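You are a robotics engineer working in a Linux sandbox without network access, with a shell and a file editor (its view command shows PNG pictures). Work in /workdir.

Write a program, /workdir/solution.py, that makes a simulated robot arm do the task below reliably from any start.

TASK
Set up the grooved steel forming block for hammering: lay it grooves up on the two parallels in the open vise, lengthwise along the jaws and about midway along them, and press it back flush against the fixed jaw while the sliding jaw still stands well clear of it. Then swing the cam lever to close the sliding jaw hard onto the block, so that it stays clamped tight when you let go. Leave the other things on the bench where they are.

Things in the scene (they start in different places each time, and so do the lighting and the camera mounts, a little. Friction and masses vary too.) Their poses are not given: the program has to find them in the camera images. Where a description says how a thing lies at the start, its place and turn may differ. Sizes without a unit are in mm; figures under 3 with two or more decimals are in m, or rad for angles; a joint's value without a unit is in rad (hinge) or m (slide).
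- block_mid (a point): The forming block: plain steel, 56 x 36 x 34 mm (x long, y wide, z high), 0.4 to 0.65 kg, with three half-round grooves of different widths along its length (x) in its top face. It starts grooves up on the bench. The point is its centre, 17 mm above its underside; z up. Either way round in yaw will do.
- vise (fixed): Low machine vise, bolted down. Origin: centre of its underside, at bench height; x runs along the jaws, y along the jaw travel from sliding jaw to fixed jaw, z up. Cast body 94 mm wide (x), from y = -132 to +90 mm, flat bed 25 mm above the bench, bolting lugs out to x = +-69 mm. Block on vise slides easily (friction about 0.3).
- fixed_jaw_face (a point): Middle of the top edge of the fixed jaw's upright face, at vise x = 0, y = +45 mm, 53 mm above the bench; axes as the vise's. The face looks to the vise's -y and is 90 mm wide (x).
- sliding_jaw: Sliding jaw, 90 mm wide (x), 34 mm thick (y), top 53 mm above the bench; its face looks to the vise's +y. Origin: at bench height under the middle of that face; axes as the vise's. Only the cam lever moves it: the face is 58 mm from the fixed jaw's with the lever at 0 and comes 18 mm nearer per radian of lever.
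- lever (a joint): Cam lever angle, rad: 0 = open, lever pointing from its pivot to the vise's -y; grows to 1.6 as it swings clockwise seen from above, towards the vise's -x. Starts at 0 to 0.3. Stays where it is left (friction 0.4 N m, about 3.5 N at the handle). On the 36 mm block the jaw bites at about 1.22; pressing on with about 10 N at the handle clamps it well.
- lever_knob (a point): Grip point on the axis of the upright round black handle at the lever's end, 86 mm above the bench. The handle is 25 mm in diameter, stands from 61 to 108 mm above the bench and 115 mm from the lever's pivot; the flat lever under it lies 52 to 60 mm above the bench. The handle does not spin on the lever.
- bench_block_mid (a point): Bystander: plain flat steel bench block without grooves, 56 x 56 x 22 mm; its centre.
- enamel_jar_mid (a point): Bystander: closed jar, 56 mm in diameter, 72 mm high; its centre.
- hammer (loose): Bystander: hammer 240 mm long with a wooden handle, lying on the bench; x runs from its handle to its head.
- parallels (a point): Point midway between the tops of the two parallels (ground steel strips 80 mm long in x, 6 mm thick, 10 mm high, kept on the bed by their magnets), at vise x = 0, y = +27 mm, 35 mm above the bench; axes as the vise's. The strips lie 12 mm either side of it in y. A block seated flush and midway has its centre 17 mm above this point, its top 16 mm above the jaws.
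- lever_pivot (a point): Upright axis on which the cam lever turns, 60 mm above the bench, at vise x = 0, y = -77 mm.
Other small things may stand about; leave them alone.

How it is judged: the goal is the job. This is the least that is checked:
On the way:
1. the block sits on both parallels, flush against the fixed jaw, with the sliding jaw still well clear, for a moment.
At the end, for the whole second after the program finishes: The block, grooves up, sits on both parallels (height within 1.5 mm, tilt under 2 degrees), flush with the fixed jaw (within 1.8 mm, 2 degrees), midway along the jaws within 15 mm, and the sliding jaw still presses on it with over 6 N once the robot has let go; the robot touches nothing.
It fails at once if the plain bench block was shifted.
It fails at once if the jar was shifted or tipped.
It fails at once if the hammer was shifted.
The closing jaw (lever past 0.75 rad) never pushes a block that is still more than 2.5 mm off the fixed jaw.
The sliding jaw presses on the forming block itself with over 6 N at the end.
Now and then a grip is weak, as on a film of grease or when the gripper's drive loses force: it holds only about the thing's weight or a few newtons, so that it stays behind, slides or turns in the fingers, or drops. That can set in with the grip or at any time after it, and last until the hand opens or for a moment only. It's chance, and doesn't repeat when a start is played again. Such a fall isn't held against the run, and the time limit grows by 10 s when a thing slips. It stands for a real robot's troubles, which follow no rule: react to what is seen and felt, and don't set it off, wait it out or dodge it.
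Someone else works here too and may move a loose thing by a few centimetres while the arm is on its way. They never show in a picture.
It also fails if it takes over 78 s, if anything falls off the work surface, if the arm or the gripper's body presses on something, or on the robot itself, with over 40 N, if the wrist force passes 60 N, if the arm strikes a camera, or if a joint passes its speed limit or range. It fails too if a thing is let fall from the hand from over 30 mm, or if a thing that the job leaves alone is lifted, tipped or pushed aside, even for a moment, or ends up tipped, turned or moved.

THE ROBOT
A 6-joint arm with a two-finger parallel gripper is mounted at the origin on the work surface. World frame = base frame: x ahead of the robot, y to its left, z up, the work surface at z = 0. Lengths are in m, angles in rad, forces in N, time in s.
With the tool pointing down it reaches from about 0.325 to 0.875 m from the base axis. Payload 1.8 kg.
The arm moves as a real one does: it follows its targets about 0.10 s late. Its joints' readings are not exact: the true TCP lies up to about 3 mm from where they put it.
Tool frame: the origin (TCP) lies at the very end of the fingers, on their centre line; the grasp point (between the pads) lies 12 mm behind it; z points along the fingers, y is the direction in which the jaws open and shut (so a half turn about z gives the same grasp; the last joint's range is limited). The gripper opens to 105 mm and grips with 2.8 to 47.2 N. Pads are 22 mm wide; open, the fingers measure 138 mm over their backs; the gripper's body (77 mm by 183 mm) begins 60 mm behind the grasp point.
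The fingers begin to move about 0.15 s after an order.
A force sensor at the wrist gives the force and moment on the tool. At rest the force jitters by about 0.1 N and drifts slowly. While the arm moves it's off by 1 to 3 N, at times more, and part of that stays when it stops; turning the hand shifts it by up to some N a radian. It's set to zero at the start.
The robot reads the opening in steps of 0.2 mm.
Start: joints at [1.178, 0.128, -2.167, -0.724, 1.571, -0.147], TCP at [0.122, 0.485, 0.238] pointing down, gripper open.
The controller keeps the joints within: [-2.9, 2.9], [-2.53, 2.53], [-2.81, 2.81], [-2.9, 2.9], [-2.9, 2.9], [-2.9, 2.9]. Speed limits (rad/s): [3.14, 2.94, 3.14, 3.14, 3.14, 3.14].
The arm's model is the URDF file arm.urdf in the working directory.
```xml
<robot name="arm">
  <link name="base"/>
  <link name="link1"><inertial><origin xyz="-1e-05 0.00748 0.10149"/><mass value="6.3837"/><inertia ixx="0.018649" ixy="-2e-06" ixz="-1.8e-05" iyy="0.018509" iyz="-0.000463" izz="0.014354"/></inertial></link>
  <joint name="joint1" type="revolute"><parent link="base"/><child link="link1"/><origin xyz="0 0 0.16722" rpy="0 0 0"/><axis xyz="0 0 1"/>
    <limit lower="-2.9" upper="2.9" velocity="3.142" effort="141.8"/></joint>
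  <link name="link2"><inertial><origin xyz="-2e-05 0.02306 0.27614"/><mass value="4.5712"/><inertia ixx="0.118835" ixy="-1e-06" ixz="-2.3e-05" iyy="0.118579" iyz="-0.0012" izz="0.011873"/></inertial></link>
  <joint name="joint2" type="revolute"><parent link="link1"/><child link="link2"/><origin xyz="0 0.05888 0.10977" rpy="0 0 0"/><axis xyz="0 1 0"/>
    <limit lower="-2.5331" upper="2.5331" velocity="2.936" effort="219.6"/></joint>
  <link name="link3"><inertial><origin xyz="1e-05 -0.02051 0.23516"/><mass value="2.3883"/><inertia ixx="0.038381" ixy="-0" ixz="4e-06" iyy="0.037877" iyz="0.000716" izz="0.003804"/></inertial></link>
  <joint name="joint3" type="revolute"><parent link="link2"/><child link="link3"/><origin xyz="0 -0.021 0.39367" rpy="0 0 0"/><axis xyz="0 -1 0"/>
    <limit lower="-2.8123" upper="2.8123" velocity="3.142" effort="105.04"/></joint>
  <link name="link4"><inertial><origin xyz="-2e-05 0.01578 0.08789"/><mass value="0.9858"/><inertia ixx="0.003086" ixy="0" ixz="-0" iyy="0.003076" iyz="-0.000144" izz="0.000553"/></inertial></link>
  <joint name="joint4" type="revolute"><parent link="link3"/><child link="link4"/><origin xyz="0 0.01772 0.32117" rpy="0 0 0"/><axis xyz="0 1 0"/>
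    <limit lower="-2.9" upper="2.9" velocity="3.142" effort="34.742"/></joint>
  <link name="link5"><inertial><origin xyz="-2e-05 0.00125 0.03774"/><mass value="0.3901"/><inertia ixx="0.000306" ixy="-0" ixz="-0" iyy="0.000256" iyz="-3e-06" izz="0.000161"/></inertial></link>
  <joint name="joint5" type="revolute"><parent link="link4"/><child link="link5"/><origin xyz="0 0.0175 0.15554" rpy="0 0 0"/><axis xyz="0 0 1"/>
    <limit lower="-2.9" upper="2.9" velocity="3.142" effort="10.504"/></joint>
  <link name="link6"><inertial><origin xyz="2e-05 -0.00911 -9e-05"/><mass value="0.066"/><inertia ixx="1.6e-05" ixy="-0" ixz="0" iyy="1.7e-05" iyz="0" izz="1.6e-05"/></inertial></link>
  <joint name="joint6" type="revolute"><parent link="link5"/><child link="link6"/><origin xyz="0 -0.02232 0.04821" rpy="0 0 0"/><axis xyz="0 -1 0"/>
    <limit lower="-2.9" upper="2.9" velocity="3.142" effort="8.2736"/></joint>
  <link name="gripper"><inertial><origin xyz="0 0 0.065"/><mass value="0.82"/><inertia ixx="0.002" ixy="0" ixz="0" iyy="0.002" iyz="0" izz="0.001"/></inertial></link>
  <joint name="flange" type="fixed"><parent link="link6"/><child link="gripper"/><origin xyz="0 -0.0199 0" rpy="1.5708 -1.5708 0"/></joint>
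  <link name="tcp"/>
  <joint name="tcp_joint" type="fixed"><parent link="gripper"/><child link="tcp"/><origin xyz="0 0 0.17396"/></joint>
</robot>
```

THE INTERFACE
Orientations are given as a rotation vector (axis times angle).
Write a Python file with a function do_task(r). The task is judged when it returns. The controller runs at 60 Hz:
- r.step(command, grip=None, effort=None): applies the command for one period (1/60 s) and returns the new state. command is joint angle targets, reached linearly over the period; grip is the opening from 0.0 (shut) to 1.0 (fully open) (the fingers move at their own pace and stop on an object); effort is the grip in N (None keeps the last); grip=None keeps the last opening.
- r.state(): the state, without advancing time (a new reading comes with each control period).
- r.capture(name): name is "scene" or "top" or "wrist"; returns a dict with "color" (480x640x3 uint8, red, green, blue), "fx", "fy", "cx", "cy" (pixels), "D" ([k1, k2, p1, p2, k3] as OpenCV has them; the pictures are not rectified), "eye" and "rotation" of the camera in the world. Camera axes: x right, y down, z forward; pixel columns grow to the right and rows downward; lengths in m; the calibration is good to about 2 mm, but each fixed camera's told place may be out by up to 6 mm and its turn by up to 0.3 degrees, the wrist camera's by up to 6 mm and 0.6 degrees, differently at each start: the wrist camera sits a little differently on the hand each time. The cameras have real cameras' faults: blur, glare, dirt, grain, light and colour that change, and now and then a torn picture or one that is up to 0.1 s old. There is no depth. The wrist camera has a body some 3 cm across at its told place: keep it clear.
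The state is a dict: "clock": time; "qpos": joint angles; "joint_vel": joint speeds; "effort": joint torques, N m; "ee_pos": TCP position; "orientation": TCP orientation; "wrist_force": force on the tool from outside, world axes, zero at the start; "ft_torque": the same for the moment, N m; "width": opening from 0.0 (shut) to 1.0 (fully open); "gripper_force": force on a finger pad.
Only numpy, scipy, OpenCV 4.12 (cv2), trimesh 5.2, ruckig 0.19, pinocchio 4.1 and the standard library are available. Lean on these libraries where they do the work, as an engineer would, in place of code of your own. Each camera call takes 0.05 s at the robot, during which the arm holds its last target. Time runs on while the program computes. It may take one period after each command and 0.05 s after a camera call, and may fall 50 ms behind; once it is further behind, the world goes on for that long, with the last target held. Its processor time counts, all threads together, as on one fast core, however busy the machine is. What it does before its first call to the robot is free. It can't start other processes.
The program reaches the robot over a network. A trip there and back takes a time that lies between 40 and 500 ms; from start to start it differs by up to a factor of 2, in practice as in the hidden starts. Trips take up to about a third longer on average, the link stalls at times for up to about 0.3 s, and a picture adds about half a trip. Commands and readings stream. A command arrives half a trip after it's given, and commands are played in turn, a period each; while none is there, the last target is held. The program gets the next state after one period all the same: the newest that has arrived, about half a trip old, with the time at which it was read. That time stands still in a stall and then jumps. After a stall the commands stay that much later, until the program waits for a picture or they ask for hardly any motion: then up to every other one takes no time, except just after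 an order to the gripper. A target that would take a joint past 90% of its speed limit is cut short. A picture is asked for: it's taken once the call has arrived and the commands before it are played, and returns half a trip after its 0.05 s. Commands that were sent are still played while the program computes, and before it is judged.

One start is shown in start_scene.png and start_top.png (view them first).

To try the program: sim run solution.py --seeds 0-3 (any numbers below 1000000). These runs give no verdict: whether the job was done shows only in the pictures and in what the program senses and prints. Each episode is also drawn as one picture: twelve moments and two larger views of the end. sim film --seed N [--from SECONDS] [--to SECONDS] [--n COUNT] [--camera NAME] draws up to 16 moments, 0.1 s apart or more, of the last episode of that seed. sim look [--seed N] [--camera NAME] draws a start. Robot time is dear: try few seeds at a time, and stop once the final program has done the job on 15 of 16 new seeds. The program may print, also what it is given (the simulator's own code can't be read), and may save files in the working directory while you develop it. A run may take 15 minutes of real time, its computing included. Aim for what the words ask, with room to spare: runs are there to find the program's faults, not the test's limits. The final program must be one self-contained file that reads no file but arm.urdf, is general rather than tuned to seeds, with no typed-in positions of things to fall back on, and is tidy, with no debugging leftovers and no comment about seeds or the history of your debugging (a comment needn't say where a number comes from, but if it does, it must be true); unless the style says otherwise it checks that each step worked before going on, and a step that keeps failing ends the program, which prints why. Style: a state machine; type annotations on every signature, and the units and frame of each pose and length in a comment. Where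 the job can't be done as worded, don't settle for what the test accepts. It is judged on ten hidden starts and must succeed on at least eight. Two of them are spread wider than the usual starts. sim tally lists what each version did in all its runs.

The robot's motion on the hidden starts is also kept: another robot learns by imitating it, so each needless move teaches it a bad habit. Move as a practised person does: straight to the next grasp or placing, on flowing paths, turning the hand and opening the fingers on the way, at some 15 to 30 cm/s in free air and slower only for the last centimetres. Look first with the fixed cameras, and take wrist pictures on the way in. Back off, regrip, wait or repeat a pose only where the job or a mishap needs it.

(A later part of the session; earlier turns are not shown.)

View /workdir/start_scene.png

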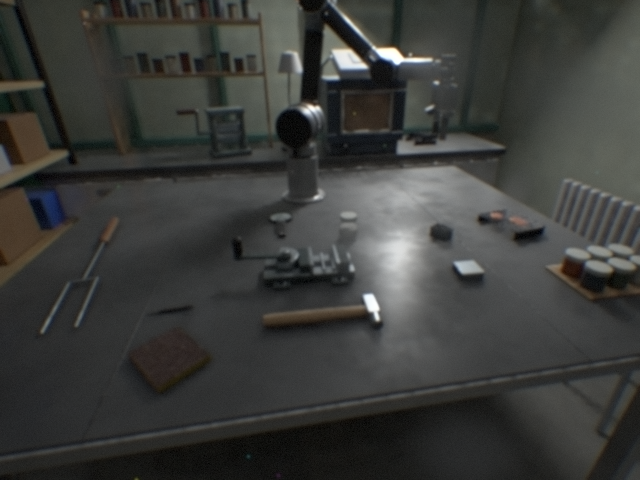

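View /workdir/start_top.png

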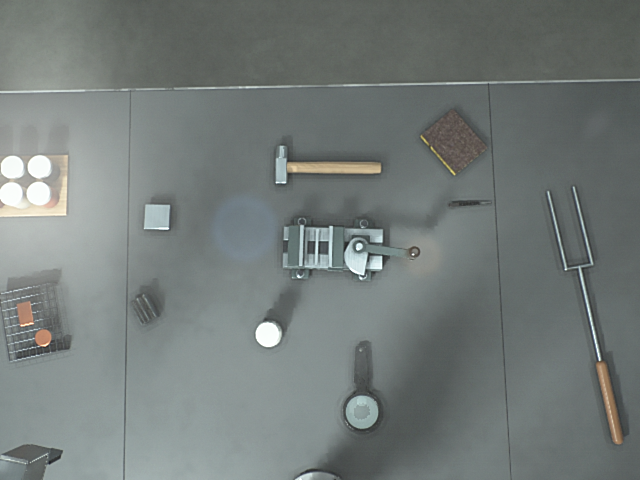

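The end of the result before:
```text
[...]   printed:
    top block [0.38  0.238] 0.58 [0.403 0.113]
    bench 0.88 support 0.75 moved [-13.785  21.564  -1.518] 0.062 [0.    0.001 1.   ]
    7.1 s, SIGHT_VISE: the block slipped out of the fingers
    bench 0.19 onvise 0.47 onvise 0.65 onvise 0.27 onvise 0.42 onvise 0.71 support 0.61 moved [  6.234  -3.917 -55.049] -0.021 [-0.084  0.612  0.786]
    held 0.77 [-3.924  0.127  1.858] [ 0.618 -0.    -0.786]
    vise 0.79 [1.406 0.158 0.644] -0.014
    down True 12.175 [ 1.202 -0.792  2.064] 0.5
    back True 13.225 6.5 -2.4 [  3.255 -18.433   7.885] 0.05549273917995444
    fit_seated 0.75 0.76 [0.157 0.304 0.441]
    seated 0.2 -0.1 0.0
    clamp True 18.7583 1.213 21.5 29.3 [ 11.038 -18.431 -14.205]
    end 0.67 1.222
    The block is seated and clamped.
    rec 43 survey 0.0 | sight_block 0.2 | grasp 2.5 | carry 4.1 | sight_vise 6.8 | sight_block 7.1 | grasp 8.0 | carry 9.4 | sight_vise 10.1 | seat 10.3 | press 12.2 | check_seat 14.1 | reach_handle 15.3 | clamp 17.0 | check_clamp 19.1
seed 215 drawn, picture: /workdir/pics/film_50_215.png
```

```bash
cd /workdir; sed -i 's/    if score < 0.55:/    if score < 0.6:/' dev/src.py; grep -v '#DBG' dev/src.py > solution.py; wc -l solution.py; awk 'length>120{print FILENAME": "FNR": "length}' solution.py; sed -n 1,330p solution.py
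```

```bash
cd /workdir; sed -n '331,660p' solution.py
```

```bash
cd /workdir; sed -n '661,$p' solution.py
```

```text
1013 solution.py
solution.py: 217: 125
solution.py: 403: 122
solution.py: 447: 121
solution.py: 504: 123
"""Lays the grooved forming block on the parallels of a cam vise and clamps it.

Units: m, rad, N and s, unless a comment says mm. Frames:
  world  the robot's base frame, with the bench at z = 0
  vise   origin under its centre; x along the jaws, y towards the fixed jaw, z up
  block  origin at its centre; x along the grooves, z out of the grooved face
  tool   origin at the fingertips (TCP); y along the opening, z along the fingers
A "pose" is a 4x4 matrix. A "hand" is [x, y, z, yaw, pitch]: the TCP in the world, the heading of
the tool's x axis, and the tool's turn about its own y axis away from pointing straight down.
"""
from __future__ import annotations

from collections import deque
from dataclasses import dataclass
from enum import Enum, auto
from typing import Any, Callable

import cv2
import numpy as np
import pinocchio as pin
from ruckig import InputParameter, Ruckig, Trajectory
from scipy.fft import fft2, ifft2

Array = np.ndarray
Condition = Callable[[], bool]
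cv2.setNumThreads(1)

MM = 1e-3
PERIOD = 1 / 60                     # s
FULL_OPENING = 0.105                # m
NONE = np.zeros(1)                  # the offsets of a parameter that isn't searched

# The things (m; rad for the lever).
BLOCK_SIZE = np.array([0.056, 0.036, 0.034])    # block frame
BLOCK_WEIGHT = 5.0                  # N, roughly
BLOCK_LANDS = (0.0171, 0.0013, -0.0092, -0.017)  # block y of the flats beside the grooves
JAW_PER_RAD = 0.018
JAW_TOP = 0.053                     # above the bench
PARALLELS_TOP = 0.035               # above the bench
SEAT = np.array([0.0, 0.027, 0.052])    # vise frame, the seated block's centre
PIVOT_Y = -0.077                    # vise frame
LEVER_LENGTH = 0.115
LEVER_BITE = 1.22
HANDLE_DIAMETER = 0.025
# How a dropped block can rest on the vise: its underside's height, the span of its top's middle
# (vise y), and its leans (rad).
RESTING_PLACES = ((PARALLELS_TOP, (0.010, 0.030), [0.0]),
                  (JAW_TOP, (0.044, 0.080), [0.0]),
                  (JAW_TOP, (-0.050, -0.006), [0.0]),
                  (PARALLELS_TOP - 0.006, (-0.010, 0.018), [-0.4, -0.2, 0.2, 0.4]),
                  (PARALLELS_TOP + 0.007, (-0.010, 0.050), [-0.6, -0.4, 0.4, 0.6]))
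JAR_RADIUS = 0.028
JAR_TOP = 0.072                     # above the bench

# The way of working (m, m/s, N).
BENCH_LOW, BENCH_HIGH = np.array([0.25, -0.40]), np.array([0.86, 0.56])   # world x, y searched
REACH = (0.315, 0.875)              # from the base axis, with the tool pointing down
LOOK_Z = 0.095                      # world z of the TCP for close pictures; clears the jar
CARRY_Z = 0.105                     # world z of the TCP with the block in hand
OVER_HANDLE_Z = 0.130               # world z of the TCP that clears the lever's handle
HANDLE_GRIP_Z = 0.078               # world z of the TCP on the handle
TIPS_BELOW_CENTRE = 0.007           # TCP below the held block's centre
FINGER_THICKNESS = 0.0165
BLOCK_OPENING, HANDLE_OPENING = 0.078, 0.052    # of the fingers on the way in and out
HANDLE_PLAY = 0.004                 # left between the fingers, so that the handle can't bind
FAST, NEAR, CREEP = 0.28, 0.14, 0.012
BRAKING = 2.0                       # m/s^2
BLOCK_GRIP, HANDLE_GRIP = 36.0, 13.0
TOUCH_FORCE, CLAMP_FORCE, STRIKE_FORCE = 4.0, 12.0, 10.0
STEEL_FRICTION = 0.3
BLOCK_SUPPORT, EDGES_FOUND = 0.25, 0.45   # least quality (0 to 1) of a fit that is believed
TRIES = 4                           # failures of one step that end the program


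# ---------------------------------------------------------------------------------------------
# Poses and edge models
# ---------------------------------------------------------------------------------------------

def transform(position: Array, rotvec: Array) -> Array:
    """4x4 pose from a position (m) and a rotation vector (rad), both in the parent frame."""
    pose = np.eye(4)
    pose[:3, :3] = cv2.Rodrigues(np.array(rotvec, float))[0]
    pose[:3, 3] = position
    return pose


def planar(x: float, y: float, yaw: float, z: float = 0.0) -> Array:
    """4x4 pose at x, y, z (m, parent frame), turned by yaw (rad) about the parent's z."""
    c, s = np.cos(yaw), np.sin(yaw)
    return np.array([[c, -s, 0, x], [s, c, 0, y], [0, 0, 1, z], [0, 0, 0, 1.0]])


def apply(pose: Array, points: Array) -> Array:
    """Points (..., 3; m) taken from a pose's own frame into its parent frame."""
    return np.asarray(points) @ pose[:3, :3].T + pose[:3, 3]


def yaw_of(pose: Array) -> float:
    """Heading (rad) of a pose's x axis in its parent frame."""
    return float(np.arctan2(pose[1, 0], pose[0, 0]))


def wrap(angle: float, period: float = 2 * np.pi) -> float:
    """The angle (rad) brought within half a period of zero."""
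    return (angle + period / 2) % period - period / 2


def edges(lines: list[tuple[float, ...]], piece: float = 12.0) -> Array:
    """Lines (x0, y0, z0, x1, y1, z1; mm) cut into pieces of about `piece` mm: (n, 2, 3), m."""
    pieces = []
    for a, b in np.reshape(lines, (-1, 2, 3)):
        cuts = np.linspace(a, b, max(1, round(np.linalg.norm(b - a) / piece)) + 1)
        pieces.append(np.stack([cuts[:-1], cuts[1:]], axis=1))
    return np.concatenate(pieces) * MM


def along_x(half: float, ys: tuple[float, ...], z: float) -> list[tuple[float, ...]]:
    """Lines from x = -half to +half at each y, at height z (all mm, a thing's own frame)."""
    return [(-half, y, z, half, y, z) for y in ys]


def along_y(x: float, y0: float, y1: float, z: float) -> list[tuple[float, ...]]:
    """The two lines at +-x from y0 to y1, at height z (all mm, a thing's own frame)."""
    return [(side, y0, z, side, y1, z) for side in (-x, x)]


def corners(xs: tuple[float, float], ys: tuple[float, float], zs: tuple[float, float]) -> Array:
    """The corners (8, 3; m) of a box with these limits (mm, a thing's own frame)."""
    return np.array([(x, y, z) for x in xs for y in ys for z in zs]) * MM


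# Vise frame, m. The sliding jaw's edges are those with the lever at 0.
VISE_EDGES = edges(
    along_x(45, (45, 53), 53) + along_x(43, (77,), 53) + along_y(44.5, 45, 76, 53)
    + along_x(45, (89.5,), 25) + along_y(45, 80, 89, 25) + along_y(15, 80, 89, 25)
    + along_x(40, (12, 18), 35) + along_y(45.5, -4, 28, 25) + along_y(15, -4, 30, 25)
    + along_y(68, 32, 68, 12) + along_y(68, -103, -67, 12) + along_y(45, -132, -106, 25)
    + [(20, -132, 25, 45, -132, 25), (-45, -132, 25, -20, -132, 25)])
JAW_EDGES = edges(along_x(45, (-13, -21), 53) + along_x(43, (-46,), 53) + along_y(44.5, -45, -13, 53))
# Lever frame (origin on the bench under the pivot, the lever along -y), m.
_RIM = [(12.5 * np.cos(a), 12.5 * np.sin(a) - 115, 102) for a in np.linspace(0, 2 * np.pi, 11)]
LEVER_EDGES = edges(along_y(8.5, -95, -18, 60) + [a + b for a, b in zip(_RIM, _RIM[1:])])
# Block frame, m: the grooves' rims, each with its bright land on the left; the rest of the top
# face's outline; and the +y side face.
BLOCK_RIMS = edges(along_x(28, (16.2, 0.4, -9.9), 17) + along_x(-28, (2.2, -8.5, -16), 17), 14)
BLOCK_OUTLINE = np.concatenate([edges(along_x(28, (-18, 18), 17), 14), edges(along_y(27.7, -18, 18, 16), 6)])
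BLOCK_SIDE_EDGES = edges([(-28, 18, -17, 28, 18, -17), (-28, 18, -17, -28, 18, 17), (28, 18, -17, 28, 18, 17)], 11)
# Tool frame, m: the outline of the +y finger with its pad's face at y = 0.
FINGER_EDGES = np.concatenate([
    edges([(10.2, 0.5, 0, 10.2, 8.5, 0), (10.7, 9.5, 0, 10.7, 14.5, 0), (-9.8, 0.5, -45, -9.8, 8.5, -45)], 2.7),
    edges([(10.2, 0, -1, 10.2, 0, -12), (-9.6, 0, -3, -9.6, 0, -44), (11, 14.9, -2, 11, 16.6, -50)], 10)])
# Outlines for masking, m: block frame, vise frame, and tool frame (+y finger, hand).
BLOCK_CORNERS = corners((-28, 28), (-18, 18), (-17, 17))
VISE_CORNERS = corners((-72, 72), (-200, 95), (0, 53))
FINGER_CORNERS = corners((-12, 13), (1.5, 18), (-72, 1))
HAND_CORNERS = corners((-30, 13), (-90, 90), (-72, -68))


def block_edges(block: Array, eye: Array, top_only: bool) -> Array:
    """The edges (block frame, m) of the block at a pose (world) that show from `eye` (world, m)."""
    side = apply(np.linalg.inv(block), eye)[1]
    shown = [BLOCK_RIMS, BLOCK_OUTLINE]
    if not top_only and abs(side) > BLOCK_SIZE[1]:
        shown.append(BLOCK_SIDE_EDGES * [1, np.sign(side), 1])
    return np.concatenate(shown)


def vise_edges(vise: Array, lever: float) -> Array:
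    """Edges (world, m) of the vise at a pose (world) with its lever at an angle (rad)."""
    jaw = JAW_EDGES + [0, JAW_PER_RAD * lever, 0]
    bar = apply(planar(0, PIVOT_Y, -lever), LEVER_EDGES)
    return apply(vise, np.concatenate([VISE_EDGES, jaw, bar]))


# ---------------------------------------------------------------------------------------------
# Vision
# ---------------------------------------------------------------------------------------------

class View:
    """A rectified picture, its gradients and its camera's pose (world, m)."""

    def __init__(self, shot: dict[str, Any], correction: Array | None = None) -> None:
        self.matrix = np.array([[shot["fx"], 0, shot["cx"]], [0, shot["fy"], shot["cy"]], [0, 0, 1]])
        self.pose = transform(shot["eye"], shot["rotation"])
        if correction is not None:
            self.pose = self.pose @ correction
        color = shot["color"]
        if np.any(shot["D"]):
            color = cv2.undistort(color, self.matrix, np.array(shot["D"]))
        # On a log scale an edge's strength hardly depends on the light.
        self.image = cv2.GaussianBlur(cv2.log(color.astype(np.float32) + 20), (0, 0), 0.7)
        self.du = cv2.Sobel(self.image, -1, 1, 0, scale=1 / 8)
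        self.dv = cv2.Sobel(self.image, -1, 0, 1, scale=1 / 8)
        grain = 1.5 * float(np.median(np.abs(self.du[::5, ::5]) + np.abs(self.dv[::5, ::5])))
        self.floor = max(0.012, grain)          # gradient at which an edge counts half
        self.hidden = np.zeros(color.shape[:2], np.float32)

    def project(self, points: Array) -> Array:
        """Pixels (..., 2) of world points (..., 3; m)."""
        rays = (points - self.pose[:3, 3]) @ (self.pose[:3, :3] @ self.matrix.T)
        return rays[..., :2] / rays[..., 2:]

    def hide(self, corners: Array) -> None:
        """Ignores what lies within the convex outline of world points (n, 3; m)."""
        hull = cv2.convexHull(np.rint(self.project(corners)).astype(np.int32))
        cv2.fillConvexPoly(self.hidden, hull, 1.0)

    def strength(self, pieces: Array, lit: int) -> tuple[Array, Array]:
        """For line pieces (m, n, 2, 2; pixels): the gradient across each, and whether it shows.
        The first `lit` of each set count only if they are brighter on their left."""
        pieces = pieces.astype(np.float32)
        start, span = pieces[:, :, 0].copy(), pieces[:, :, 1] - pieces[:, :, 0]
        spots = [start + share * span for share in (0.1, 0.3, 0.5, 0.7, 0.9)]
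        du, dv = (sum(cv2.remap(image, spot, None, cv2.INTER_LINEAR) for spot in spots)
                  for image in (self.du, self.dv))
        across = du * span[..., 1:] - dv * span[..., :1]
        size = np.sqrt(np.einsum("...i,...i", across, across) / (3 * np.einsum("...i,...i", span, span) + 1e-6)) / len(spots)
        size[:, :lit] *= across[:, :lit].sum(axis=-1) > 0
        shown = cv2.remap(self.hidden, spots[2], None, cv2.INTER_NEAREST, borderValue=1) < 0.5
        return size * shown, shown

    def support(self, pieces: Array, lit: int) -> Array:
        """How well (0 to 1) the picture bears out each set of line pieces (m, n, 2, 2; pixels)."""
        size, shown = self.strength(pieces, lit)
        return np.sum(size / (size + 2 * self.floor), axis=1) / np.maximum(shown.sum(axis=1), 0.4 * size.shape[1])

    def scan(self, model: Callable[[Array], Array], start: Array, spans: list[Array], lit: int = 0) -> Array:
        """The best parameters of an edge model on the grid start + spans (the model's units)."""
        grid = np.stack(np.meshgrid(*spans), axis=-1).reshape(-1, len(spans))
        grid = np.pad(grid, ((0, 0), (0, len(start) - len(spans))))
        base = self.project(model(start))
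        slopes = np.stack([self.project(model(start + step)) - base for step in 1e-4 * np.eye(len(start))]) / 1e-4
        return start + grid[np.argmax(self.support(base + np.tensordot(grid, slopes, 1), lit))]

    def refine(self, model: Callable[[Array], Array], start: Array, spread: Array, lit: int = 0) -> tuple[Array, float]:
        """Fits a model's edges (world, m) to the picture's edges within a few pixels of them.

        `spread` says how far each parameter may be from `start`. Returns the parameters and
        the share of the visible edges that were found in the picture."""
        params, found = np.array(start, float), 0.0
        for reach in (3, 2, 1.5):
            pieces = self.project(model(params))
            span = pieces[:, 1] - pieces[:, 0]
            normal = span[:, ::-1] * [1, -1] / (np.linalg.norm(span, axis=1, keepdims=True) + 1e-9)
            shifts = np.linspace(-reach - 0.25, reach + 0.25, int(8 * reach) + 3)
            size, shown = self.strength(pieces + shifts[:, None, None, None] * normal[:, None], lit)
            peaks = size[1:-1] * (size[1:-1] >= np.maximum(size[:-2], size[2:]))
            best = np.argmax(peaks * np.exp(-0.5 * (shifts[1:-1, None] / reach) ** 2), axis=0)
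            peak, offset = peaks[best, np.arange(len(best))], shifts[1:-1][best]
            trust = peak ** 2 / (peak ** 2 + self.floor ** 2)
            slopes = np.stack([np.sum((self.project(model(params + step)) - pieces).mean(axis=1) * normal, axis=1)
                               for step in np.diag(0.01 * spread)], axis=1) / 0.01
            drift, move = (params - start) / spread, np.zeros(len(params))
            for _ in range(6):
                weight = trust / (0.5 + (offset - slopes @ move) ** 2)
                move = np.linalg.solve(slopes.T @ (weight[:, None] * slopes) + np.eye(len(params)),
                                       slopes.T @ (weight * offset) - drift)
            params += move * spread
            hits = (peak > 0.7 * self.floor) & (np.abs(offset - slopes @ move) < 1)
            found = hits.sum() / max(shown[len(shifts) // 2].sum(), 0.3 * len(hits))
        return params, float(found)


class Map:
    """A view redrawn as seen from straight above, for coarse searches."""

    def __init__(self, view: View, low: Array, high: Array, z: float, cell: float) -> None:
        """Covers low to high (world x, y; m) in the plane at height z (m), in cells of `cell` m."""
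        self.z, self.cell, self.floor = z, cell, view.floor
        x, y = np.meshgrid(np.arange(low[0], high[0], cell), np.arange(low[1], high[1], cell))
        self.xy = np.stack([x, y], axis=-1)
        pixels = view.project(np.stack([x, y, np.full_like(x, z)], axis=-1)).astype(np.float32)
        self.image = cv2.remap(view.image, pixels, None, cv2.INTER_LINEAR, borderMode=cv2.BORDER_REPLICATE)
        self.gray = self.image.mean(axis=-1)
        self.shown = cv2.remap(view.hidden, pixels, None, cv2.INTER_NEAREST, borderValue=1) < 0.5
        dx, dy = (cv2.Sobel(self.gray, -1, *order, scale=1 / 8) for order in ((1, 0), (0, 1)))
        energy = dx * dx + dy * dy
        # Cosine and sine of twice the direction of the line through each cell, times its strength.
        self.lines = np.dstack([dy * dy - dx * dx, -2 * dx * dy]) / (energy + (2 * self.floor) ** 2)[..., None]

    def cells(self, mm: float) -> int:
        """A length (mm) as a number of cells."""
        return round(mm * MM / self.cell)

    def mean(self, image: Array, across_mm: float, down_mm: float) -> Array:
        """An image of this map's scale averaged over a box (mm)."""
        return cv2.blur(image, (self.cells(across_mm) | 1, self.cells(down_mm) | 1))

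    def find_vise(self) -> Array:
        """The pose (world) at which the vise's edges best match the map's lines."""
        model = vise_edges(np.eye(4), 0.15)
        spots = np.linspace(model[:, 0], model[:, 1], 7)[1::2].reshape(-1, 3)
        span = np.tile(model[:, 1] - model[:, 0], (3, 1))
        size = [cv2.getOptimalDFTSize(side + self.cells(200)) for side in self.gray.shape]
        spectrum = fft2(self.lines[..., 0] + 1j * self.lines[..., 1], size)
        best = (-np.inf, np.eye(4))
        for yaw in np.radians(np.arange(-180, 180, 5)):
            cells = np.rint(apply(planar(0, 0, yaw), spots)[:, :2] / self.cell).astype(int)
            pattern = np.zeros(size, np.complex64)
            np.add.at(pattern, (cells[:, 1], cells[:, 0]), np.exp(2j * (np.arctan2(span[:, 1], span[:, 0]) + yaw)))
            score = ifft2(spectrum * fft2(pattern).conj()).real[:self.gray.shape[0], :self.gray.shape[1]]
            if score.max() > best[0]:
                best = (score.max(), planar(*self.xy[np.unravel_index(np.argmax(score), score.shape)], yaw))
        return best[1]

    def find_jar(self) -> Array:
        """The middle (world x, y; m) of the brightest disc of the jar's size."""
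        reach = np.arange(-self.cells(42), self.cells(42) + 1) * self.cell
        radius = np.hypot(*np.meshgrid(reach, reach))
        lid, ring = radius < JAR_RADIUS - 0.003, np.abs(radius - JAR_RADIUS - 0.008) < 0.005
        score = cv2.filter2D(self.gray, -1, lid / lid.sum() - ring / ring.sum())
        return self.xy[np.unravel_index(np.argmax(score), score.shape)]

    def likeness(self) -> Array:
        """How much each place looks like a lone piece of patterned steel. It counts against a place
        if it's coloured, bright all over, black, bare bench, or part of something bigger."""
        coarse = cv2.resize(self.image, None, fx=1 / self.cells(8), fy=1 / self.cells(8), interpolation=cv2.INTER_AREA)
        bench = cv2.medianBlur(np.uint8(coarse * 45), 25).astype(np.float32) / 45
        color = self.image - cv2.resize(bench, self.gray.shape[::-1])
        gray = color.mean(axis=-1)
        tint = cv2.dilate(np.abs(self.mean(color[..., 0] - color[..., 2], 30, 30)), np.ones((self.cells(42),) * 2))
        bright = self.mean(np.clip(cv2.erode(gray, np.ones((self.cells(10),) * 2)) - 0.03, 0, 0.2), 44, 44)
        black = np.maximum(-self.mean(gray, 24, 24) - 0.35, 0)
        bare = np.maximum(0.05 - self.mean(np.minimum(np.abs(self.mean(gray, 8, 8)), 0.12), 70, 70), 0)
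        busy = np.linalg.norm(self.lines, axis=-1) * self.shown
        around = (self.mean(busy, 110, 110) * 110 ** 2 - self.mean(busy, 70, 70) * 70 ** 2) / (110 ** 2 - 70 ** 2)
        return (0.3 * self.mean(busy, 40, 40) - np.clip(tint - 0.1, 0, 0.3) - 2.2 * bright - 0.6 * black
                - 3 * bare - 0.6 * around)

    def groove_score(self, gray: Array) -> Array:
```

```text
        """How much each cell of a turned map looks like the middle of a block lying along the rows:
        four bright lands at the right spacing that end together."""
        def shifted(image: Array, mm: float, axis: int) -> Array:
            return np.roll(image, self.cells(mm), axis)

        rows = self.mean(gray, 24, 0)
        ridge = np.maximum(rows - np.maximum(shifted(rows, 4, 0), shifted(rows, -4, 0)), 0)
        ridge /= ridge + 1.5 * self.floor
        ridge = (ridge + cv2.dilate(ridge, np.ones((3, 1)))) / 2
        land = (np.minimum(shifted(ridge, 14, 1), shifted(ridge, -14, 1))
                - 0.35 * (shifted(ridge, 44, 1) + shifted(ridge, -44, 1)))
        ways = []
        for way in (1, -1):
            a, b, c, d = (shifted(land, way * y / MM, 0) for y in BLOCK_LANDS)
            ways.append(0.15 * (a + b + c + d) + 0.4 * np.minimum(b, np.maximum(c, np.minimum(a, d))))
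        ends = np.abs(cv2.Sobel(self.mean(gray, 0, 32), -1, 1, 0, ksize=1))
        ends /= ends + 3 * self.floor
        return np.maximum(*ways) + 0.15 * (shifted(ends, 28, 1) + shifted(ends, -28, 1)) - 0.3 * self.mean(ends, 40, 0)

    def find_grooves(self, allowed: Array, from_afar: bool = False) -> tuple[Array, float]:
        """The likeliest pose (world) of a block with its grooved face on an allowed cell, and its
        score. From afar the grooves are faint, so the place's general look counts as well."""
        height, width = self.gray.shape
        yaws, scores = np.arange(0, 180, 7.5), []
        for degrees in yaws:
            warp = cv2.getRotationMatrix2D((width / 2, height / 2), degrees, 1)
            size = (np.abs(warp[:, :2]) @ [width, height]).astype(int)
            warp[:, 2] += (size - [width, height]) / 2
            score = self.groove_score(cv2.warpAffine(self.gray, warp, size, borderMode=cv2.BORDER_REPLICATE))
            scores.append(cv2.warpAffine(score, warp, (width, height), flags=cv2.WARP_INVERSE_MAP | cv2.INTER_LINEAR))
        best = np.max(scores, axis=0)
        if from_afar:
            best += 1.5 * np.mean(scores, axis=0) + self.likeness()
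        inside = cv2.erode(np.uint8(self.shown), np.ones((self.cells(30),) * 2), borderValue=0) > 0
        best[~(inside & allowed)] = -np.inf
        cell = np.unravel_index(np.argmax(best), best.shape)
        yaw = np.radians(yaws[np.argmax([score[cell] for score in scores])])
        return planar(*self.xy[cell], yaw, self.z - BLOCK_SIZE[2] / 2), float(best[cell])


def steps(reach: float, count: int) -> Array:
    """`count` offsets from -reach to +reach, in the unit of `reach`."""
    return np.linspace(-reach, reach, count)


def fit_mount(view: View, tool: Array, opening: float) -> tuple[Array, float]:
    """The wrist camera's true pose in its told frame (m), from the fingers in its picture, and the
    share of their edges found. `tool` is the tool's pose (world), `opening` is in m."""
    finger = FINGER_EDGES + [0, opening / 2, 0]
    fingers = apply(np.linalg.inv(view.pose) @ tool, np.concatenate([finger, finger * [1, -1, 1]]))

    def model(p: Array) -> Array:
        return apply(view.pose @ np.linalg.inv(transform(p[:3], p[3:])), fingers)

    start = view.scan(model, np.zeros(6), [steps(0.008, 27), steps(0.008, 27), steps(0.006, 7)])
    fit, found = view.refine(model, start, np.array([0.004] * 3 + [0.005] * 3))
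    return transform(fit[:3], fit[3:]), found


def fit_vise(view: View, vise: Array, lever: float, reach: float, swing: float) -> tuple[Array, float, float]:
    """The vise's pose (world), the lever's angle (rad) and the share of edges found, from a guess
    that is good to `reach` m and `swing` rad of the lever."""
    def model(p: Array) -> Array:
        return vise_edges(vise @ planar(p[0], p[1], p[2], p[4]), p[3])

    fit = view.scan(model, np.array([0, 0, 0, lever, 0]), [NONE, steps(reach, 33), steps(0.05, 7)])
    fit = view.scan(model, fit, [steps(reach, 33), steps(reach / 16, 3), steps(0.01, 3)])
    fit = view.scan(model, fit, [NONE, NONE, NONE, steps(swing, 21)])
    fit, found = view.refine(model, fit, np.array([0.004, 0.004, 0.04, swing / 2, 0.002]))
    return vise @ planar(fit[0], fit[1], fit[2], fit[4]), float(fit[3]), found


def fit_block(view: View, guess: Array, spans: list[Array], spread: Array, top_only: bool = False) -> tuple[Array, float]:
    """The block's pose (world) near a guessed one, either way round, and its support (0 to 1).

    `spans` (the grid searched) and `spread` (see View.refine) are offsets in the guessed block
    frame: x, y, z (m), then turns about x, y, z (rad)."""
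    fits, lit = [], len(BLOCK_RIMS)
    for turn in (planar(0, 0, 0), planar(0, 0, np.pi)):
        shape = apply(turn, block_edges(guess @ turn, view.pose[:3, 3], top_only))

        def model(p: Array, shape: Array = shape) -> Array:
            return apply(guess @ transform(p[:3], p[3:]), shape)

        fit, _ = view.refine(model, view.scan(model, np.zeros(6), spans, lit), spread, lit)
        fits.append((guess @ transform(fit[:3], fit[3:]), float(view.support(view.project(model(fit))[None], lit)[0])))
    return best_fit(fits)


def best_fit(fits: list[tuple[Array, float]]) -> tuple[Array, float]:
    """Of (pose, support) pairs, the best supported."""
    return max(fits, key=lambda fit: fit[1], default=(np.eye(4), 0.0))


def find_on_bench(view: View, xy: Array, reach: float, vise: Array) -> tuple[Array, float]:
    """The pose (world) and support of a block standing grooves up on the bench within `reach` m of
    xy (world, m) in a wrist view. `vise` is the vise's pose (world)."""
    area = Map(view, xy - reach, xy + reach, BLOCK_SIZE[2], 0.0015)
    guess, score = area.find_grooves(~on_vise(vise, area.xy, 0.015))
    if score < 0.6:
        return guess, 0.0
    return fit_block(view, guess, [steps(0.008, 9), steps(0.003, 9), NONE, NONE, NONE, steps(0.08, 9)],
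                     np.array([0.004, 0.003, 0.002, 0.003, 0.003, 0.05]))


def find_on_vise(view: View, xy: Array, vise: Array) -> tuple[Array, float]:
    """The pose (world) and support of a block that has come to lie grooves up, level or leaning,
    near xy (world, m) on the vise at the pose `vise` (world), in a wrist view."""
    fits, top = [], planar(0, 0, 0, BLOCK_SIZE[2] / 2)
    for z, (low, high), leans in RESTING_PLACES:
        area = Map(view, xy - 0.09, xy + 0.09, z + BLOCK_SIZE[2], 0.0015)
        y = (area.xy - vise[:2, 3]) @ vise[:2, 1]
        guess, score = area.find_grooves(on_vise(vise, area.xy, 0.005) & (low < y) & (y < high))
        for lean in leans if score > 0.45 else []:
            block, support = fit_block(view, guess @ top @ transform(np.zeros(3), [lean, 0, 0]) @ np.linalg.inv(top),
                                       [steps(0.006, 7), steps(0.004, 11), NONE, NONE, NONE, steps(0.08, 7)],
                                       np.array([0.004, 0.003, 0.002, 0.005 + abs(lean) / 5, 0.01, 0.05]), top_only=True)
            if support > 0.58:      # the empty vise has many straight edges too
                fits.append((block, support * (0.9 if lean else 1.0)))      # level is likelier
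    return best_fit(fits)


def turn_in_fingers(held: Array) -> float:
    """How far (rad) a block at the pose `held` (tool frame) is turned about the tool's y axis."""
    return float(np.arctan2(-held[0, 2], -held[2, 2]))


def fit_held(view: View, tool: Array, held: Array) -> tuple[Array, float]:
    """The pose (world) of the block in the fingers and its support. `tool` is the tool's pose
    (world), `held` the block's (tool frame) before it may have slid or turned."""
    def guess(slide: float, turn: float) -> Array:
        return (tool @ transform([held[0, 3], 0, held[2, 3] + slide], [0, turn_in_fingers(held) + turn, 0])
                @ np.diag([1.0, -1, -1, 1]) @ planar(0, 0, np.pi / 2))

    spread = np.array([0.001, 0.004, 0.004, 0.05, 0.005, 0.005])
    fit = fit_block(view, guess(0.0, 0.0), [NONE, steps(0.004, 13), steps(0.004, 9)], spread)
    if fit[1] > 0.75:
        return fit
    slid = best_fit([fit_block(view, guess(0.009, turn), [NONE, steps(0.009, 25), steps(0.012, 17)], spread)
                     for turn in steps(0.4, 9)])
    return slid if slid[1] > 1.1 * fit[1] else fit


def fit_seated(view: View, vise: Array, lever: float, along: float) -> Array | None:
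    """The block's pose in the vise frame, if it shows level on the parallels near x = `along` (vise
    frame, m). The vise, known to be near the pose `vise` (world) with its lever at `lever` (rad),
    is measured in the same picture."""
    block, found = fit_block(view, vise @ planar(along, SEAT[1] - 0.004, 0, SEAT[2]),
                             [steps(0.003, 7), steps(0.007, 25), NONE, NONE, NONE, steps(0.06, 5)],
                             np.array([0.004, 0.003, 0.001, 0.005, 0.005, 0.04]), top_only=True)
    view.hide(apply(block, 1.05 * BLOCK_CORNERS[BLOCK_CORNERS[:, 2] > 0]))
    vise, _, vise_found = fit_vise(view, vise, lever, 0.004, 0.04)
    seated, eye = np.linalg.inv(vise) @ block, apply(np.linalg.inv(vise), view.pose[:3, 3])
    if found < BLOCK_SUPPORT or vise_found < EDGES_FOUND or abs(seated[2, 3] - SEAT[2]) > 0.004:
        return None
    # Distance is what a camera sees worst: the block's known height fixes it along the line of sight.
    sight = seated[:3, 3] + [0, 0, BLOCK_SIZE[2] / 2] - eye
    seated[:3, 3] += sight * (SEAT[2] - seated[2, 3]) / sight[2]
    return seated


def on_vise(vise: Array, xy: Array, margin: float) -> Array:
    """Whether points (..., 2; world, m) lie within `margin` m of the body of the vise at a pose (world)."""
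    local = (xy - vise[:2, 3]) @ vise[:2, :2]
    return (np.abs(local[..., 0]) < 0.047 + margin) & (np.abs(local[..., 1] + 0.021) < 0.111 + margin)


# ---------------------------------------------------------------------------------------------
# The arm
# ---------------------------------------------------------------------------------------------

def tool_pose(hand: Array) -> Array:
    """The tool's pose (world) for a hand."""
    return planar(hand[0], hand[1], hand[3], hand[2]) @ np.diag([1.0, -1, -1, 1]) @ transform(np.zeros(3), [0, hand[4], 0])


def hand_at(xy: Array, z: float, yaw: float, pitch: float = 0.0) -> Array:
    """The hand with its TCP at xy, z (world, m) and the given yaw and pitch (rad)."""
    return np.array([xy[0], xy[1], z, yaw, pitch])


def hand_yaw(heading: float, xy: Array, wanted: float) -> float:
    """Of the yaws (world, rad) half a turn apart that open the fingers along `heading` (world,
    rad) at xy (world, m), the one nearest to `wanted` that the last joint reaches with ease."""
    yaws = wrap(heading + np.pi / 2, np.pi) + np.pi * np.arange(-1, 2)
    yaws = yaws[np.abs(yaws - np.arctan2(xy[1], xy[0])) < 2.7]
    return float(yaws[np.argmin(np.abs(yaws - wanted))])


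def never() -> bool:
    """The condition that doesn't hold."""
    return False


@dataclass
class Leg:
    """A straight piece of a path."""
    to: Array                       # hand at its end
    speed: float = FAST             # m/s
    blend: float = 0.0              # m before its end at which the next leg sets in


def profile(length: float, speed: float) -> Trajectory:
    """A jerk-limited run from rest to rest over `length` m at up to `speed` m/s."""
    ask, run = InputParameter(1), Trajectory(1)
    ask.target_position = [length]
    ask.max_velocity, ask.max_acceleration, ask.max_jerk = [speed], [0.9], [5.0]
    Ruckig(1).calculate(ask, run)
    return run


class Arm:
    """Streams smooth paths to the robot and keeps its latest readings."""

    def __init__(self, robot: Any) -> None:
        self.model = pin.buildModelFromUrdf("arm.urdf")
        self.data, self.tcp = self.model.createData(), self.model.getFrameId("tcp")
        self.robot, self.state = robot, robot.state()
        self.joints = np.array(self.state["qpos"])                  # commanded, rad
        self.hand = hand_at(self.position, self.position[2], yaw_of(self.tool))     # commanded
        self.grip, self.effort = FULL_OPENING, BLOCK_GRIP           # commanded, m and N
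        self.forces = deque([self.state["wrist_force"]], maxlen=12)  # world, N
        self.backlog = 0.0          # s by which stalls of the link have put the commands back

    @property
    def position(self) -> Array:
        """The TCP as read (world, m)."""
        return np.array(self.state["ee_pos"])

    @property
    def tool(self) -> Array:
        """The tool's pose as read (world)."""
        return transform(self.state["ee_pos"], self.state["orientation"])

    @property
    def opening(self) -> float:
        """The fingers' opening as read (m)."""
        return self.state["width"] * FULL_OPENING

    def force(self, readings: int = 3) -> Array:
        """The force on the tool (world, N), averaged over the last readings."""
        return np.mean(list(self.forces)[-readings:], axis=0)

    def off_line(self, xy: Array, below: float, slack: float) -> Condition:
        """The condition that the hand is being sent below a world height (m) while it's still more
        than `slack` m beside the upright line through xy (world, m): its joints stick for a while."""
        return lambda: below - 0.012 < self.hand[2] < below and np.linalg.norm(self.position[:2] - xy[:2]) > slack

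    def step(self, hand: Array) -> None:
        """Commands a hand, close to the last one, for one period."""
        goal = pin.SE3(tool_pose(hand))
        for _ in range(2):
            jacobian = pin.computeFrameJacobian(self.model, self.data, self.joints, self.tcp)
            pin.framesForwardKinematics(self.model, self.data, self.joints)
            error = pin.log6(self.data.oMf[self.tcp].actInv(goal)).vector
            self.joints = self.joints + np.linalg.solve(jacobian.T @ jacobian + 1e-6 * np.eye(6), jacobian.T @ error)
        clock, still, self.hand = self.state["clock"], np.array_equal(hand, self.hand), np.array(hand)
        self.state = self.robot.step(self.joints, self.grip / FULL_OPENING, self.effort)
        if self.state["clock"] == clock:
            self.backlog += PERIOD
        else:
            self.forces.append(self.state["wrist_force"])
            if still:
                self.backlog = max(0.0, self.backlog - PERIOD / 2)

    def capture(self, camera: str) -> dict[str, Any]:
        """A picture. Waiting for it lets the link catch up."""
        shot = self.robot.capture(camera)
        self.state, self.backlog = self.robot.state(), 0.0
        return shot

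    def hold(self, seconds: float, until: Condition = never) -> bool:
        """Stays put until a condition holds (True) or the time (s) is up (False)."""
        for _ in range(round(seconds / PERIOD)):
            if until():
                return True
            self.step(self.hand)
        return until()

    def settle(self) -> None:
        """Lets the arm catch up with its last target."""
        self.hold(0.8, lambda: np.linalg.norm(self.position - self.hand[:3]) < 0.004
                  and np.abs(self.state["joint_vel"]).max() < 0.05)

    def follow(self, path: Callable[[float], Array], duration: float, stop: Condition, wait: Condition) -> bool:
        """Plays hands along a path in time (s). Slows to a halt while `wait` holds (for 1.5 s at
        most); brakes for good and returns True once `stop` holds."""
        clock, rate, waited, stopping = 0.0, 1.0, 0.0, False
        while clock < duration and (rate > 0 or not stopping):
            ahead = path(clock + PERIOD)
            speed = max(np.linalg.norm(ahead[:3] - path(clock)[:3]) / PERIOD, 1e-3)
            late = speed < 0.025 and self.backlog > 0.05    # feeling for a contact needs a prompt link
            waiting = wait() and waited < 1.5
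            waited += waiting * PERIOD
            change = -BRAKING if stopping or late or waiting else BRAKING / 2
            rate = float(np.clip(rate + change * PERIOD / speed, 0, 1))
            clock += rate * PERIOD
            self.step(ahead if rate == 1 else path(clock))
            stopping = stopping or stop()
        return stopping

    def move(self, legs: list[Leg], stop: Condition = never, wait: Condition = never,
             hand_of: Callable[[Array], Array] = lambda hand: hand) -> bool:
        """Runs through overlapping legs without halting between them; True if `stop` ended it.
        `hand_of` can bend the path: it maps each hand on it to the one commanded."""
        origin, start, begin, runs = self.hand, self.hand, 0.0, []
        for leg in legs:
            change = leg.to - start
            length = max(np.linalg.norm(change[:3]), 0.2 * np.abs(change[3:]).max(), 1e-5)
            run = profile(length, leg.speed)
            runs.append((begin, run, change / length))
            begin += next((t for t in np.arange(0, run.duration, PERIOD)
                           if run.at_time(t)[0][0] >= length - leg.blend), run.duration)
            start = leg.to

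        def path(clock: float) -> Array:
            return hand_of(origin + sum(way * run.at_time(min(max(clock - t, 0.0), run.duration))[0][0]
                                        for t, run, way in runs))

        return self.follow(path, max(t + run.duration for t, run, _ in runs), stop, wait)

    def close(self, effort: float) -> float:
        """Shuts the fingers with an effort (N) and returns the opening (m) at which they stop."""
        self.grip, self.effort = 0.0, effort
        start, openings = self.opening, {}

        def stopped() -> bool:
            openings[self.state["clock"]] = self.opening
            recent = list(openings.values())[-4:]
            return len(recent) == 4 and np.ptp(recent) < 0.0003 and self.opening < start - 0.003
```

```text

        self.hold(2.0, stopped)
        return self.opening

    def let_go(self, opening: float) -> None:
        """Eases off any push while the fingers open towards `opening` m, until they are clear."""
        clear = min(self.opening + 0.006, opening - 0.002)
        self.grip = opening
        self.move([Leg(np.r_[self.position, self.hand[3:]])])
        self.hold(1.5, lambda: self.opening > clear)


# ---------------------------------------------------------------------------------------------
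# The job
# ---------------------------------------------------------------------------------------------

class State(Enum):
    SURVEY = auto()
    SIGHT_BLOCK = auto()
    STAND_BACK = auto()
    GRASP = auto()
    CARRY = auto()
    SIGHT_VISE = auto()
    SEAT = auto()
    PRESS = auto()
    CHECK_SEAT = auto()
    REACH_HANDLE = auto()
    CLAMP = auto()
    CHECK_CLAMP = auto()
    DONE = auto()


class Setback(Exception):
    """A step didn't work; the job goes on from the state `resume`."""

    def __init__(self, why: str, resume: State) -> None:
        super().__init__(why)
        self.resume = resume


class Job:
    """The state machine. Each state's method does one step, checks it and names the next."""

    def __init__(self, robot: Any) -> None:
        self.arm = Arm(robot)
        self.home = self.arm.hand                   # hand that leaves the top camera's view free
        self.mount: Array | None = None             # wrist camera's true pose in its told frame
        self.vise: Array | None = None              # pose (world)
        self.lever = 0.0                            # rad
        self.block = np.eye(4)                      # pose (world)
        self.held = np.eye(4)                       # the block's pose in the tool frame
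        self.hanging = np.zeros(3)                  # force (world, N) with the block hanging free
        self.jar = np.zeros(2)                      # world x, y (m)
        self.misses: list[Array] = []               # poses (world) at which there was no block

    def run(self) -> None:
        """Steps through the states until the job is done or one step has failed too often."""
        state, failures = State.SURVEY, dict.fromkeys(State, 0)
        while state is not State.DONE:
            try:
                state = getattr(self, state.name.lower())()
            except Setback as setback:
                failures[state] += 1
                print(f"{self.arm.state['clock']:.1f} s, {state.name}: {setback}")
                if failures[state] >= TRIES:
                    print(f"Giving up: {state.name} failed {TRIES} times.")
                    return
                state = setback.resume
        print("The block is seated and clamped.")

    # Helpers of the states.

    def look(self) -> View:
        """A wrist picture taken at rest, with the fingers and the hand masked out."""
        self.arm.settle()
        view = View(self.arm.capture("wrist"), self.mount)
        for side in (1, -1):
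            finger = (FINGER_CORNERS + [0, self.arm.opening / 2, 0]) * [1, side, 1]
            view.hide(apply(self.arm.tool, finger))
        view.hide(apply(self.arm.tool, HAND_CORNERS))
        return view

    def spot_block(self, view: View) -> tuple[Array, float]:
        """The block's likeliest pose (world) on the bench in a top view, and its score."""
        view.hide(apply(self.vise, VISE_CORNERS))
        for miss in self.misses:
            view.hide(apply(miss, BLOCK_CORNERS))
        bench = Map(view, BENCH_LOW, BENCH_HIGH, BLOCK_SIZE[2], 0.002)
        radius = np.linalg.norm(bench.xy, axis=-1)
        return bench.find_grooves((radius > REACH[0]) & (radius < REACH[1]), from_afar=True)

    def vise_yaw(self) -> float:
        """The hand's yaw (world, rad) that holds the block along the jaws, camera over the fixed jaw."""
        return hand_yaw(yaw_of(self.vise), self.vise[:2, 3], wrap(yaw_of(self.vise) + np.pi / 2))

    def on_lever_side(self, xy: Array) -> bool:
        """Whether the way to or from xy (world, m) may lead past the lever's handle."""
        return bool((xy - self.vise[:2, 3]) @ self.vise[:2, 1] < PIVOT_Y / 2)

    def grasp_opening(self) -> float:
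        """The opening (m) for the block: roomy, but clear of a jar that stands off one of its ends."""
        along, across, _ = np.abs(apply(np.linalg.inv(self.block), [*self.jar, 0]))
        room = along - JAR_RADIUS - FINGER_THICKNESS - 0.006 if across < JAR_RADIUS + 0.017 else np.inf
        return float(np.clip(2 * room, BLOCK_SIZE[0] + 0.007, BLOCK_OPENING))

    def landing(self) -> Array:
        """Where the block's centre is set down (world, m): a little short of the fixed jaw."""
        return apply(self.vise, SEAT - [0, 0.0055, 0])

    def on_handle(self, lever: float, z: float) -> Array:
        """The hand at world height z (m) on the handle's axis, for a lever angle (rad)."""
        xy = apply(self.vise @ planar(0, PIVOT_Y, -lever), [0, -LEVER_LENGTH, 0])
        return hand_at(xy, z, self.vise_yaw() - lever)

    def block_lost(self) -> bool:
        """Whether the fingers have shut further than the block allows. Notes where it is till then."""
        lost = self.arm.opening < BLOCK_SIZE[0] - 0.003
        if not lost:
            self.block = self.arm.tool @ self.held
        return lost

    def pick_up_again(self, why: str) -> Setback:
        """Opens the hand and sends the job back to sighting the block where it was last."""
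        self.arm.grip = BLOCK_OPENING
        self.arm.hold(1.0, lambda: self.arm.state["gripper_force"] < 1.0)
        return Setback(why, State.SIGHT_BLOCK)

    # The states.

    def survey(self) -> State:
        """Finds the wrist camera's place on the hand, and the vise, the jar and the block from above."""
        if self.mount is None:
            mount, found = fit_mount(View(self.arm.capture("wrist")), self.arm.tool, self.arm.opening)
            if found < EDGES_FOUND:
                raise Setback("the fingers don't show in the wrist picture", State.SURVEY)
            self.mount = mount
        shot = self.arm.capture("top")
        view = View(shot)
        if self.vise is None:
            guess = Map(view, BENCH_LOW, BENCH_HIGH, 0.045, 0.005).find_vise()
            vise, self.lever, found = fit_vise(view, guess, 0.15, 0.007, 0.18)
            if found < 0.6:
                raise Setback("the vise doesn't show in the top picture", State.SURVEY)
            self.vise = planar(vise[0, 3], vise[1, 3], yaw_of(vise))
        self.jar = Map(view, BENCH_LOW, BENCH_HIGH - [0, 0.08], JAR_TOP, 0.003).find_jar()
        self.block, score = self.spot_block(view)
        if score < 0.45:    # faint grooves: average the grain away
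            pictures = [shot["color"]] + [self.arm.capture("top")["color"] for _ in range(4)]
            self.block, score = self.spot_block(View({**shot, "color": np.mean(pictures, axis=0)}))
        if score < 0.12:
            raise Setback("the block's grooves don't show in the top picture", State.SURVEY)
        return State.SIGHT_BLOCK

    def sight_block(self) -> State:
        """Goes over the block and takes its pose from the wrist camera; it may have been moved."""
        arm, xy = self.arm, self.block[:2, 3]
        arm.grip = self.grasp_opening()
        z = OVER_HANDLE_Z if on_vise(self.vise, xy, 0.02) or self.on_lever_side(xy) else LOOK_Z
        legs = [Leg(hand_at(xy, z, hand_yaw(yaw_of(self.block), xy, self.vise_yaw())))]
        if arm.hand[2] < z - 0.01:
            legs.insert(0, Leg(hand_at(arm.hand, z, arm.hand[3]), FAST, 0.02))
        arm.move(legs)
        for reach in (0.1, 0.2):
            view = self.look()
            block, support = find_on_bench(view, xy, reach, self.vise)
            if support < BLOCK_SUPPORT and on_vise(self.vise, xy, 0.08):
                block, support = find_on_vise(view, xy, self.vise)
            if support >= BLOCK_SUPPORT:
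                self.block = block
                return State.GRASP if np.linalg.norm(block[:2, 3] - xy) < 0.07 else State.SIGHT_BLOCK
        self.misses.append(self.block)
        raise Setback("no block with its grooves up shows here; it may have tumbled over", State.STAND_BACK)

    def stand_back(self) -> State:
        """Takes the arm out of the top camera's view."""
        self.arm.move([Leg(self.home)])
        self.arm.settle()
        return State.SURVEY

    def grasp(self) -> State:
        """Takes the block by its ends, which leaves its long sides free for the jaws."""
        arm, xy = self.arm, self.block[:2, 3]
        yaw = hand_yaw(yaw_of(self.block), xy, arm.hand[3])
        z = BLOCK_SIZE[2] / 2 - TIPS_BELOW_CENTRE
        if on_vise(self.vise, xy, 0.0):
            z = max(self.block[2, 3] - TIPS_BELOW_CENTRE, PARALLELS_TOP + 0.006)
        arm.grip, free = self.grasp_opening(), arm.force(12)
        if arm.move([Leg(hand_at(xy, arm.hand[2] - 0.012, yaw), 0.2, 0.015), Leg(hand_at(xy, z, yaw), NEAR)],
                    lambda: (arm.force() - free)[2] > STRIKE_FORCE, arm.off_line(xy, z + 0.036, 0.005)):
            raise self.pick_up_again("the fingers struck something on the way down")
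        width = arm.close(BLOCK_GRIP)
        if abs(width - BLOCK_SIZE[0]) > 0.003:
            raise self.pick_up_again(f"the fingers shut to {width / MM:.0f} mm, not on the block's ends")
        self.held = np.linalg.inv(arm.tool) @ self.block
        self.held[1, 3] = 0.0
        seated = np.linalg.inv(self.vise) @ self.block
        if np.all(np.abs(seated[:3, 3] - SEAT) < [0.008, 0.011, 0.004]) and seated[2, 2] > 0.99:
            self.hanging = free - [0, 0, BLOCK_WEIGHT]
            return State.PRESS
        return State.CARRY

    def carry(self) -> State:
        """Lifts the block and brings it over the vise."""
        arm = self.arm
        z = OVER_HANDLE_Z + 0.01 if self.on_lever_side(arm.hand[:2]) else CARRY_Z
        lift = hand_at(arm.hand, z, arm.hand[3])
        if arm.move([Leg(lift, 0.22, 0.03), Leg(hand_at(self.landing(), CARRY_Z, self.vise_yaw()))], self.block_lost):
            raise self.pick_up_again("the block slipped out of the fingers")
        return State.SIGHT_VISE

    def sight_vise(self) -> State:
        """Measures, in one wrist picture, how the block sits in the fingers and where the vise is."""
        view = self.look()
        if self.block_lost():
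            raise self.pick_up_again("the block slipped out of the fingers")
        tool = self.arm.tool
        block, found = fit_held(view, tool, self.held)
        if found < BLOCK_SUPPORT:
            raise Setback("the block doesn't show in the fingers", State.SIGHT_VISE)
        self.held = np.linalg.inv(tool) @ block
        view.hide(apply(block, 1.1 * BLOCK_CORNERS))
        vise, _, found = fit_vise(view, self.vise, self.lever, 0.016, 0.02)
        if found < EDGES_FOUND:
            raise Setback("the vise doesn't show in the wrist picture", State.SIGHT_VISE)
        self.lever += wrap(yaw_of(vise) - yaw_of(self.vise))    # the lever's heading was seen well
        self.vise = vise
        return State.SEAT

    def seat(self) -> State:
        """Lowers the block, level, until it is felt to rest on the parallels."""
        arm, yaw = self.arm, self.vise_yaw()
        turned = turn_in_fingers(self.held)
        pitch = float(np.clip(-turned, -0.5, 0.5)) if abs(turned) > 0.035 else 0.0
        tcp = self.landing() - apply(tool_pose(hand_at(np.zeros(2), 0, yaw, pitch)), self.held[:3, 3])
        self.hanging = arm.force(12)

        def touches() -> bool:
            limit = TOUCH_FORCE if arm.position[2] < tcp[2] + 0.008 else STRIKE_FORCE
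            return (arm.force(2) - self.hanging)[2] > limit

        touched = arm.move([Leg(hand_at(tcp, arm.hand[2] - 0.010, yaw, pitch), NEAR, 0.010),
                            Leg(hand_at(tcp, tcp[2] + 0.005, yaw, pitch), NEAR, 0.002),
                            Leg(hand_at(tcp, tcp[2] - 0.010, yaw, pitch), CREEP)],
                           lambda: self.block_lost() or touches(),
                           arm.off_line(tcp, tcp[2] + JAW_TOP - PARALLELS_TOP + 0.010, 0.004))
        if self.block_lost():
            raise self.pick_up_again("the block slipped out of the fingers")
        if not touched:
            raise self.pick_up_again("the parallels weren't felt under the block")
        if arm.position[2] > tcp[2] + 0.012:
            raise Setback("the block met something above the parallels", State.CARRY)
        return State.PRESS

    def press(self) -> State:
        """Slides the block back until it is felt to bear on the fixed jaw, and lets go."""
        arm, back, start = self.arm, self.vise[:3, 1], self.arm.position
        resting = hand_at(arm.hand, start[2] + 0.0008, arm.hand[3], arm.hand[4])
        gap = SEAT[1] - apply(np.linalg.inv(self.vise) @ arm.tool, self.held[:3, 3])[1]

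        def beyond() -> float:
            return float((arm.position - start) @ back - gap)

        def bears() -> bool:
            force = arm.force() - self.hanging
            return beyond() > -0.003 and -force @ back > TOUCH_FORCE + STEEL_FRICTION * max(force[2], 0.0)

        arm.move([Leg(resting, NEAR, 1.0), Leg(resting + np.r_[(gap + 0.018) * back, 0, 0], 0.018)],
                 lambda: bears() or beyond() > 0.004 or self.block_lost())
        arm.hold(0.2)
        arm.let_go(BLOCK_OPENING)
        return State.CHECK_SEAT

    def check_seat(self) -> State:
        """Rises from the block and makes sure that it lies flush before the jaw is closed."""
        arm = self.arm
        arm.move([Leg(hand_at(arm.hand, max(LOOK_Z, arm.hand[2] + 0.02), arm.hand[3]), 0.22)])
        for _ in range(2):
            seated = fit_seated(self.look(), self.vise, self.lever, (np.linalg.inv(self.vise) @ self.block)[0, 3])
            if seated is not None:
                break
        else:
            raise self.pick_up_again("the block doesn't show level on the parallels")
        self.block = self.vise @ seated
        along, gap, skew = seated[0, 3], SEAT[1] - seated[1, 3], wrap(yaw_of(seated), np.pi)
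        if abs(along) > 0.010 or gap > 0.0014 or abs(skew) > 0.025:
            raise Setback(f"the block lies {gap / MM:.1f} mm off the fixed jaw, {along / MM:.0f} mm from midway, "
                          f"{np.degrees(skew):.1f} degrees askew", State.GRASP)
        return State.REACH_HANDLE

    def reach_handle(self) -> State:
        """Comes down round the lever's handle, one finger ahead of it and one behind."""
        arm = self.arm
        arm.grip, free = HANDLE_OPENING, arm.force(12)
        if arm.move([Leg(hand_at(arm.hand, OVER_HANDLE_Z, arm.hand[3]), FAST, 1.0),
                     Leg(self.on_handle(self.lever, OVER_HANDLE_Z), FAST, 0.02),
                     Leg(self.on_handle(self.lever, HANDLE_GRIP_Z), NEAR)],
                    lambda: (arm.force() - free)[2] > STRIKE_FORCE):
            raise Setback("the fingers struck something on the way to the handle", State.CHECK_CLAMP)
        return State.CLAMP

    def clamp(self) -> State:
        """Swings the lever, turning the hand with it, until the jaw bites, and presses on."""
        arm, free, zero = self.arm, self.arm.force(12), self.vise_yaw()
        arm.grip, arm.effort = HANDLE_DIAMETER + HANDLE_PLAY, HANDLE_GRIP
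        openings: list[float] = []

        def lever() -> float:
            """The lever's angle (rad) with the handle on the trailing finger."""
            x, y, _ = apply(np.linalg.inv(self.vise), arm.position)
            return float(np.arctan2(-x, PIVOT_Y - y) - (arm.opening - HANDLE_DIAMETER) / 2 / LEVER_LENGTH)

        def push() -> float:
            return float((arm.force() - free) @ (self.vise @ planar(0, 0, -lever()))[:3, 0])

        def tight() -> bool:
            return push() > CLAMP_FORCE + (STRIKE_FORCE if lever() < LEVER_BITE - 0.1 else 0.0)

        def yields() -> bool:
            """Whether the handle is prising the fingers open."""
            openings.append(arm.opening)
            return arm.opening > min(openings) + 0.006

        bitten = arm.move([Leg(self.on_handle(max(self.lever, LEVER_BITE), HANDLE_GRIP_Z), FAST, 0.003),
                           Leg(self.on_handle(LEVER_BITE + 0.28, HANDLE_GRIP_Z), 0.021)],
                          lambda: tight() or yields(),
                          hand_of=lambda hand: self.on_handle(zero - hand[3], HANDLE_GRIP_Z))
        arm.hold(0.2)
        self.lever, force = lever(), push()
        arm.let_go(min(max(HANDLE_OPENING, arm.opening + 0.008), FULL_OPENING))
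        if force < CLAMP_FORCE - 2 or abs(self.lever - LEVER_BITE) > 0.12:
            arm.move([Leg(self.on_handle(self.lever, HANDLE_GRIP_Z), NEAR)])
            arm.settle()
            raise Setback(f"the lever stopped at {self.lever:.2f} rad under {force:.0f} N", State.CLAMP)
        return State.CHECK_CLAMP

    def check_clamp(self) -> State:
        """Lifts the hand off the handle and looks whether the lever has stayed shut."""
        arm = self.arm
        arm.move([Leg(hand_at(arm.hand, OVER_HANDLE_Z + 0.005, arm.hand[3]), 0.22)])
        view = self.look()
        view.hide(apply(self.block, 1.1 * BLOCK_CORNERS))
        _, lever, found = fit_vise(view, self.vise, self.lever, 0.004, 0.15)
        if found < 0.4:
            raise Setback("the lever doesn't show in the wrist picture", State.CHECK_CLAMP)
        self.lever = lever
        if lever < LEVER_BITE - 0.06:
            raise Setback(f"the lever stands at {lever:.2f} rad", State.REACH_HANDLE)
        return State.DONE


def do_task(r: Any) -> None:
    """Does the job on the robot `r`."""
    Job(r).run()
```

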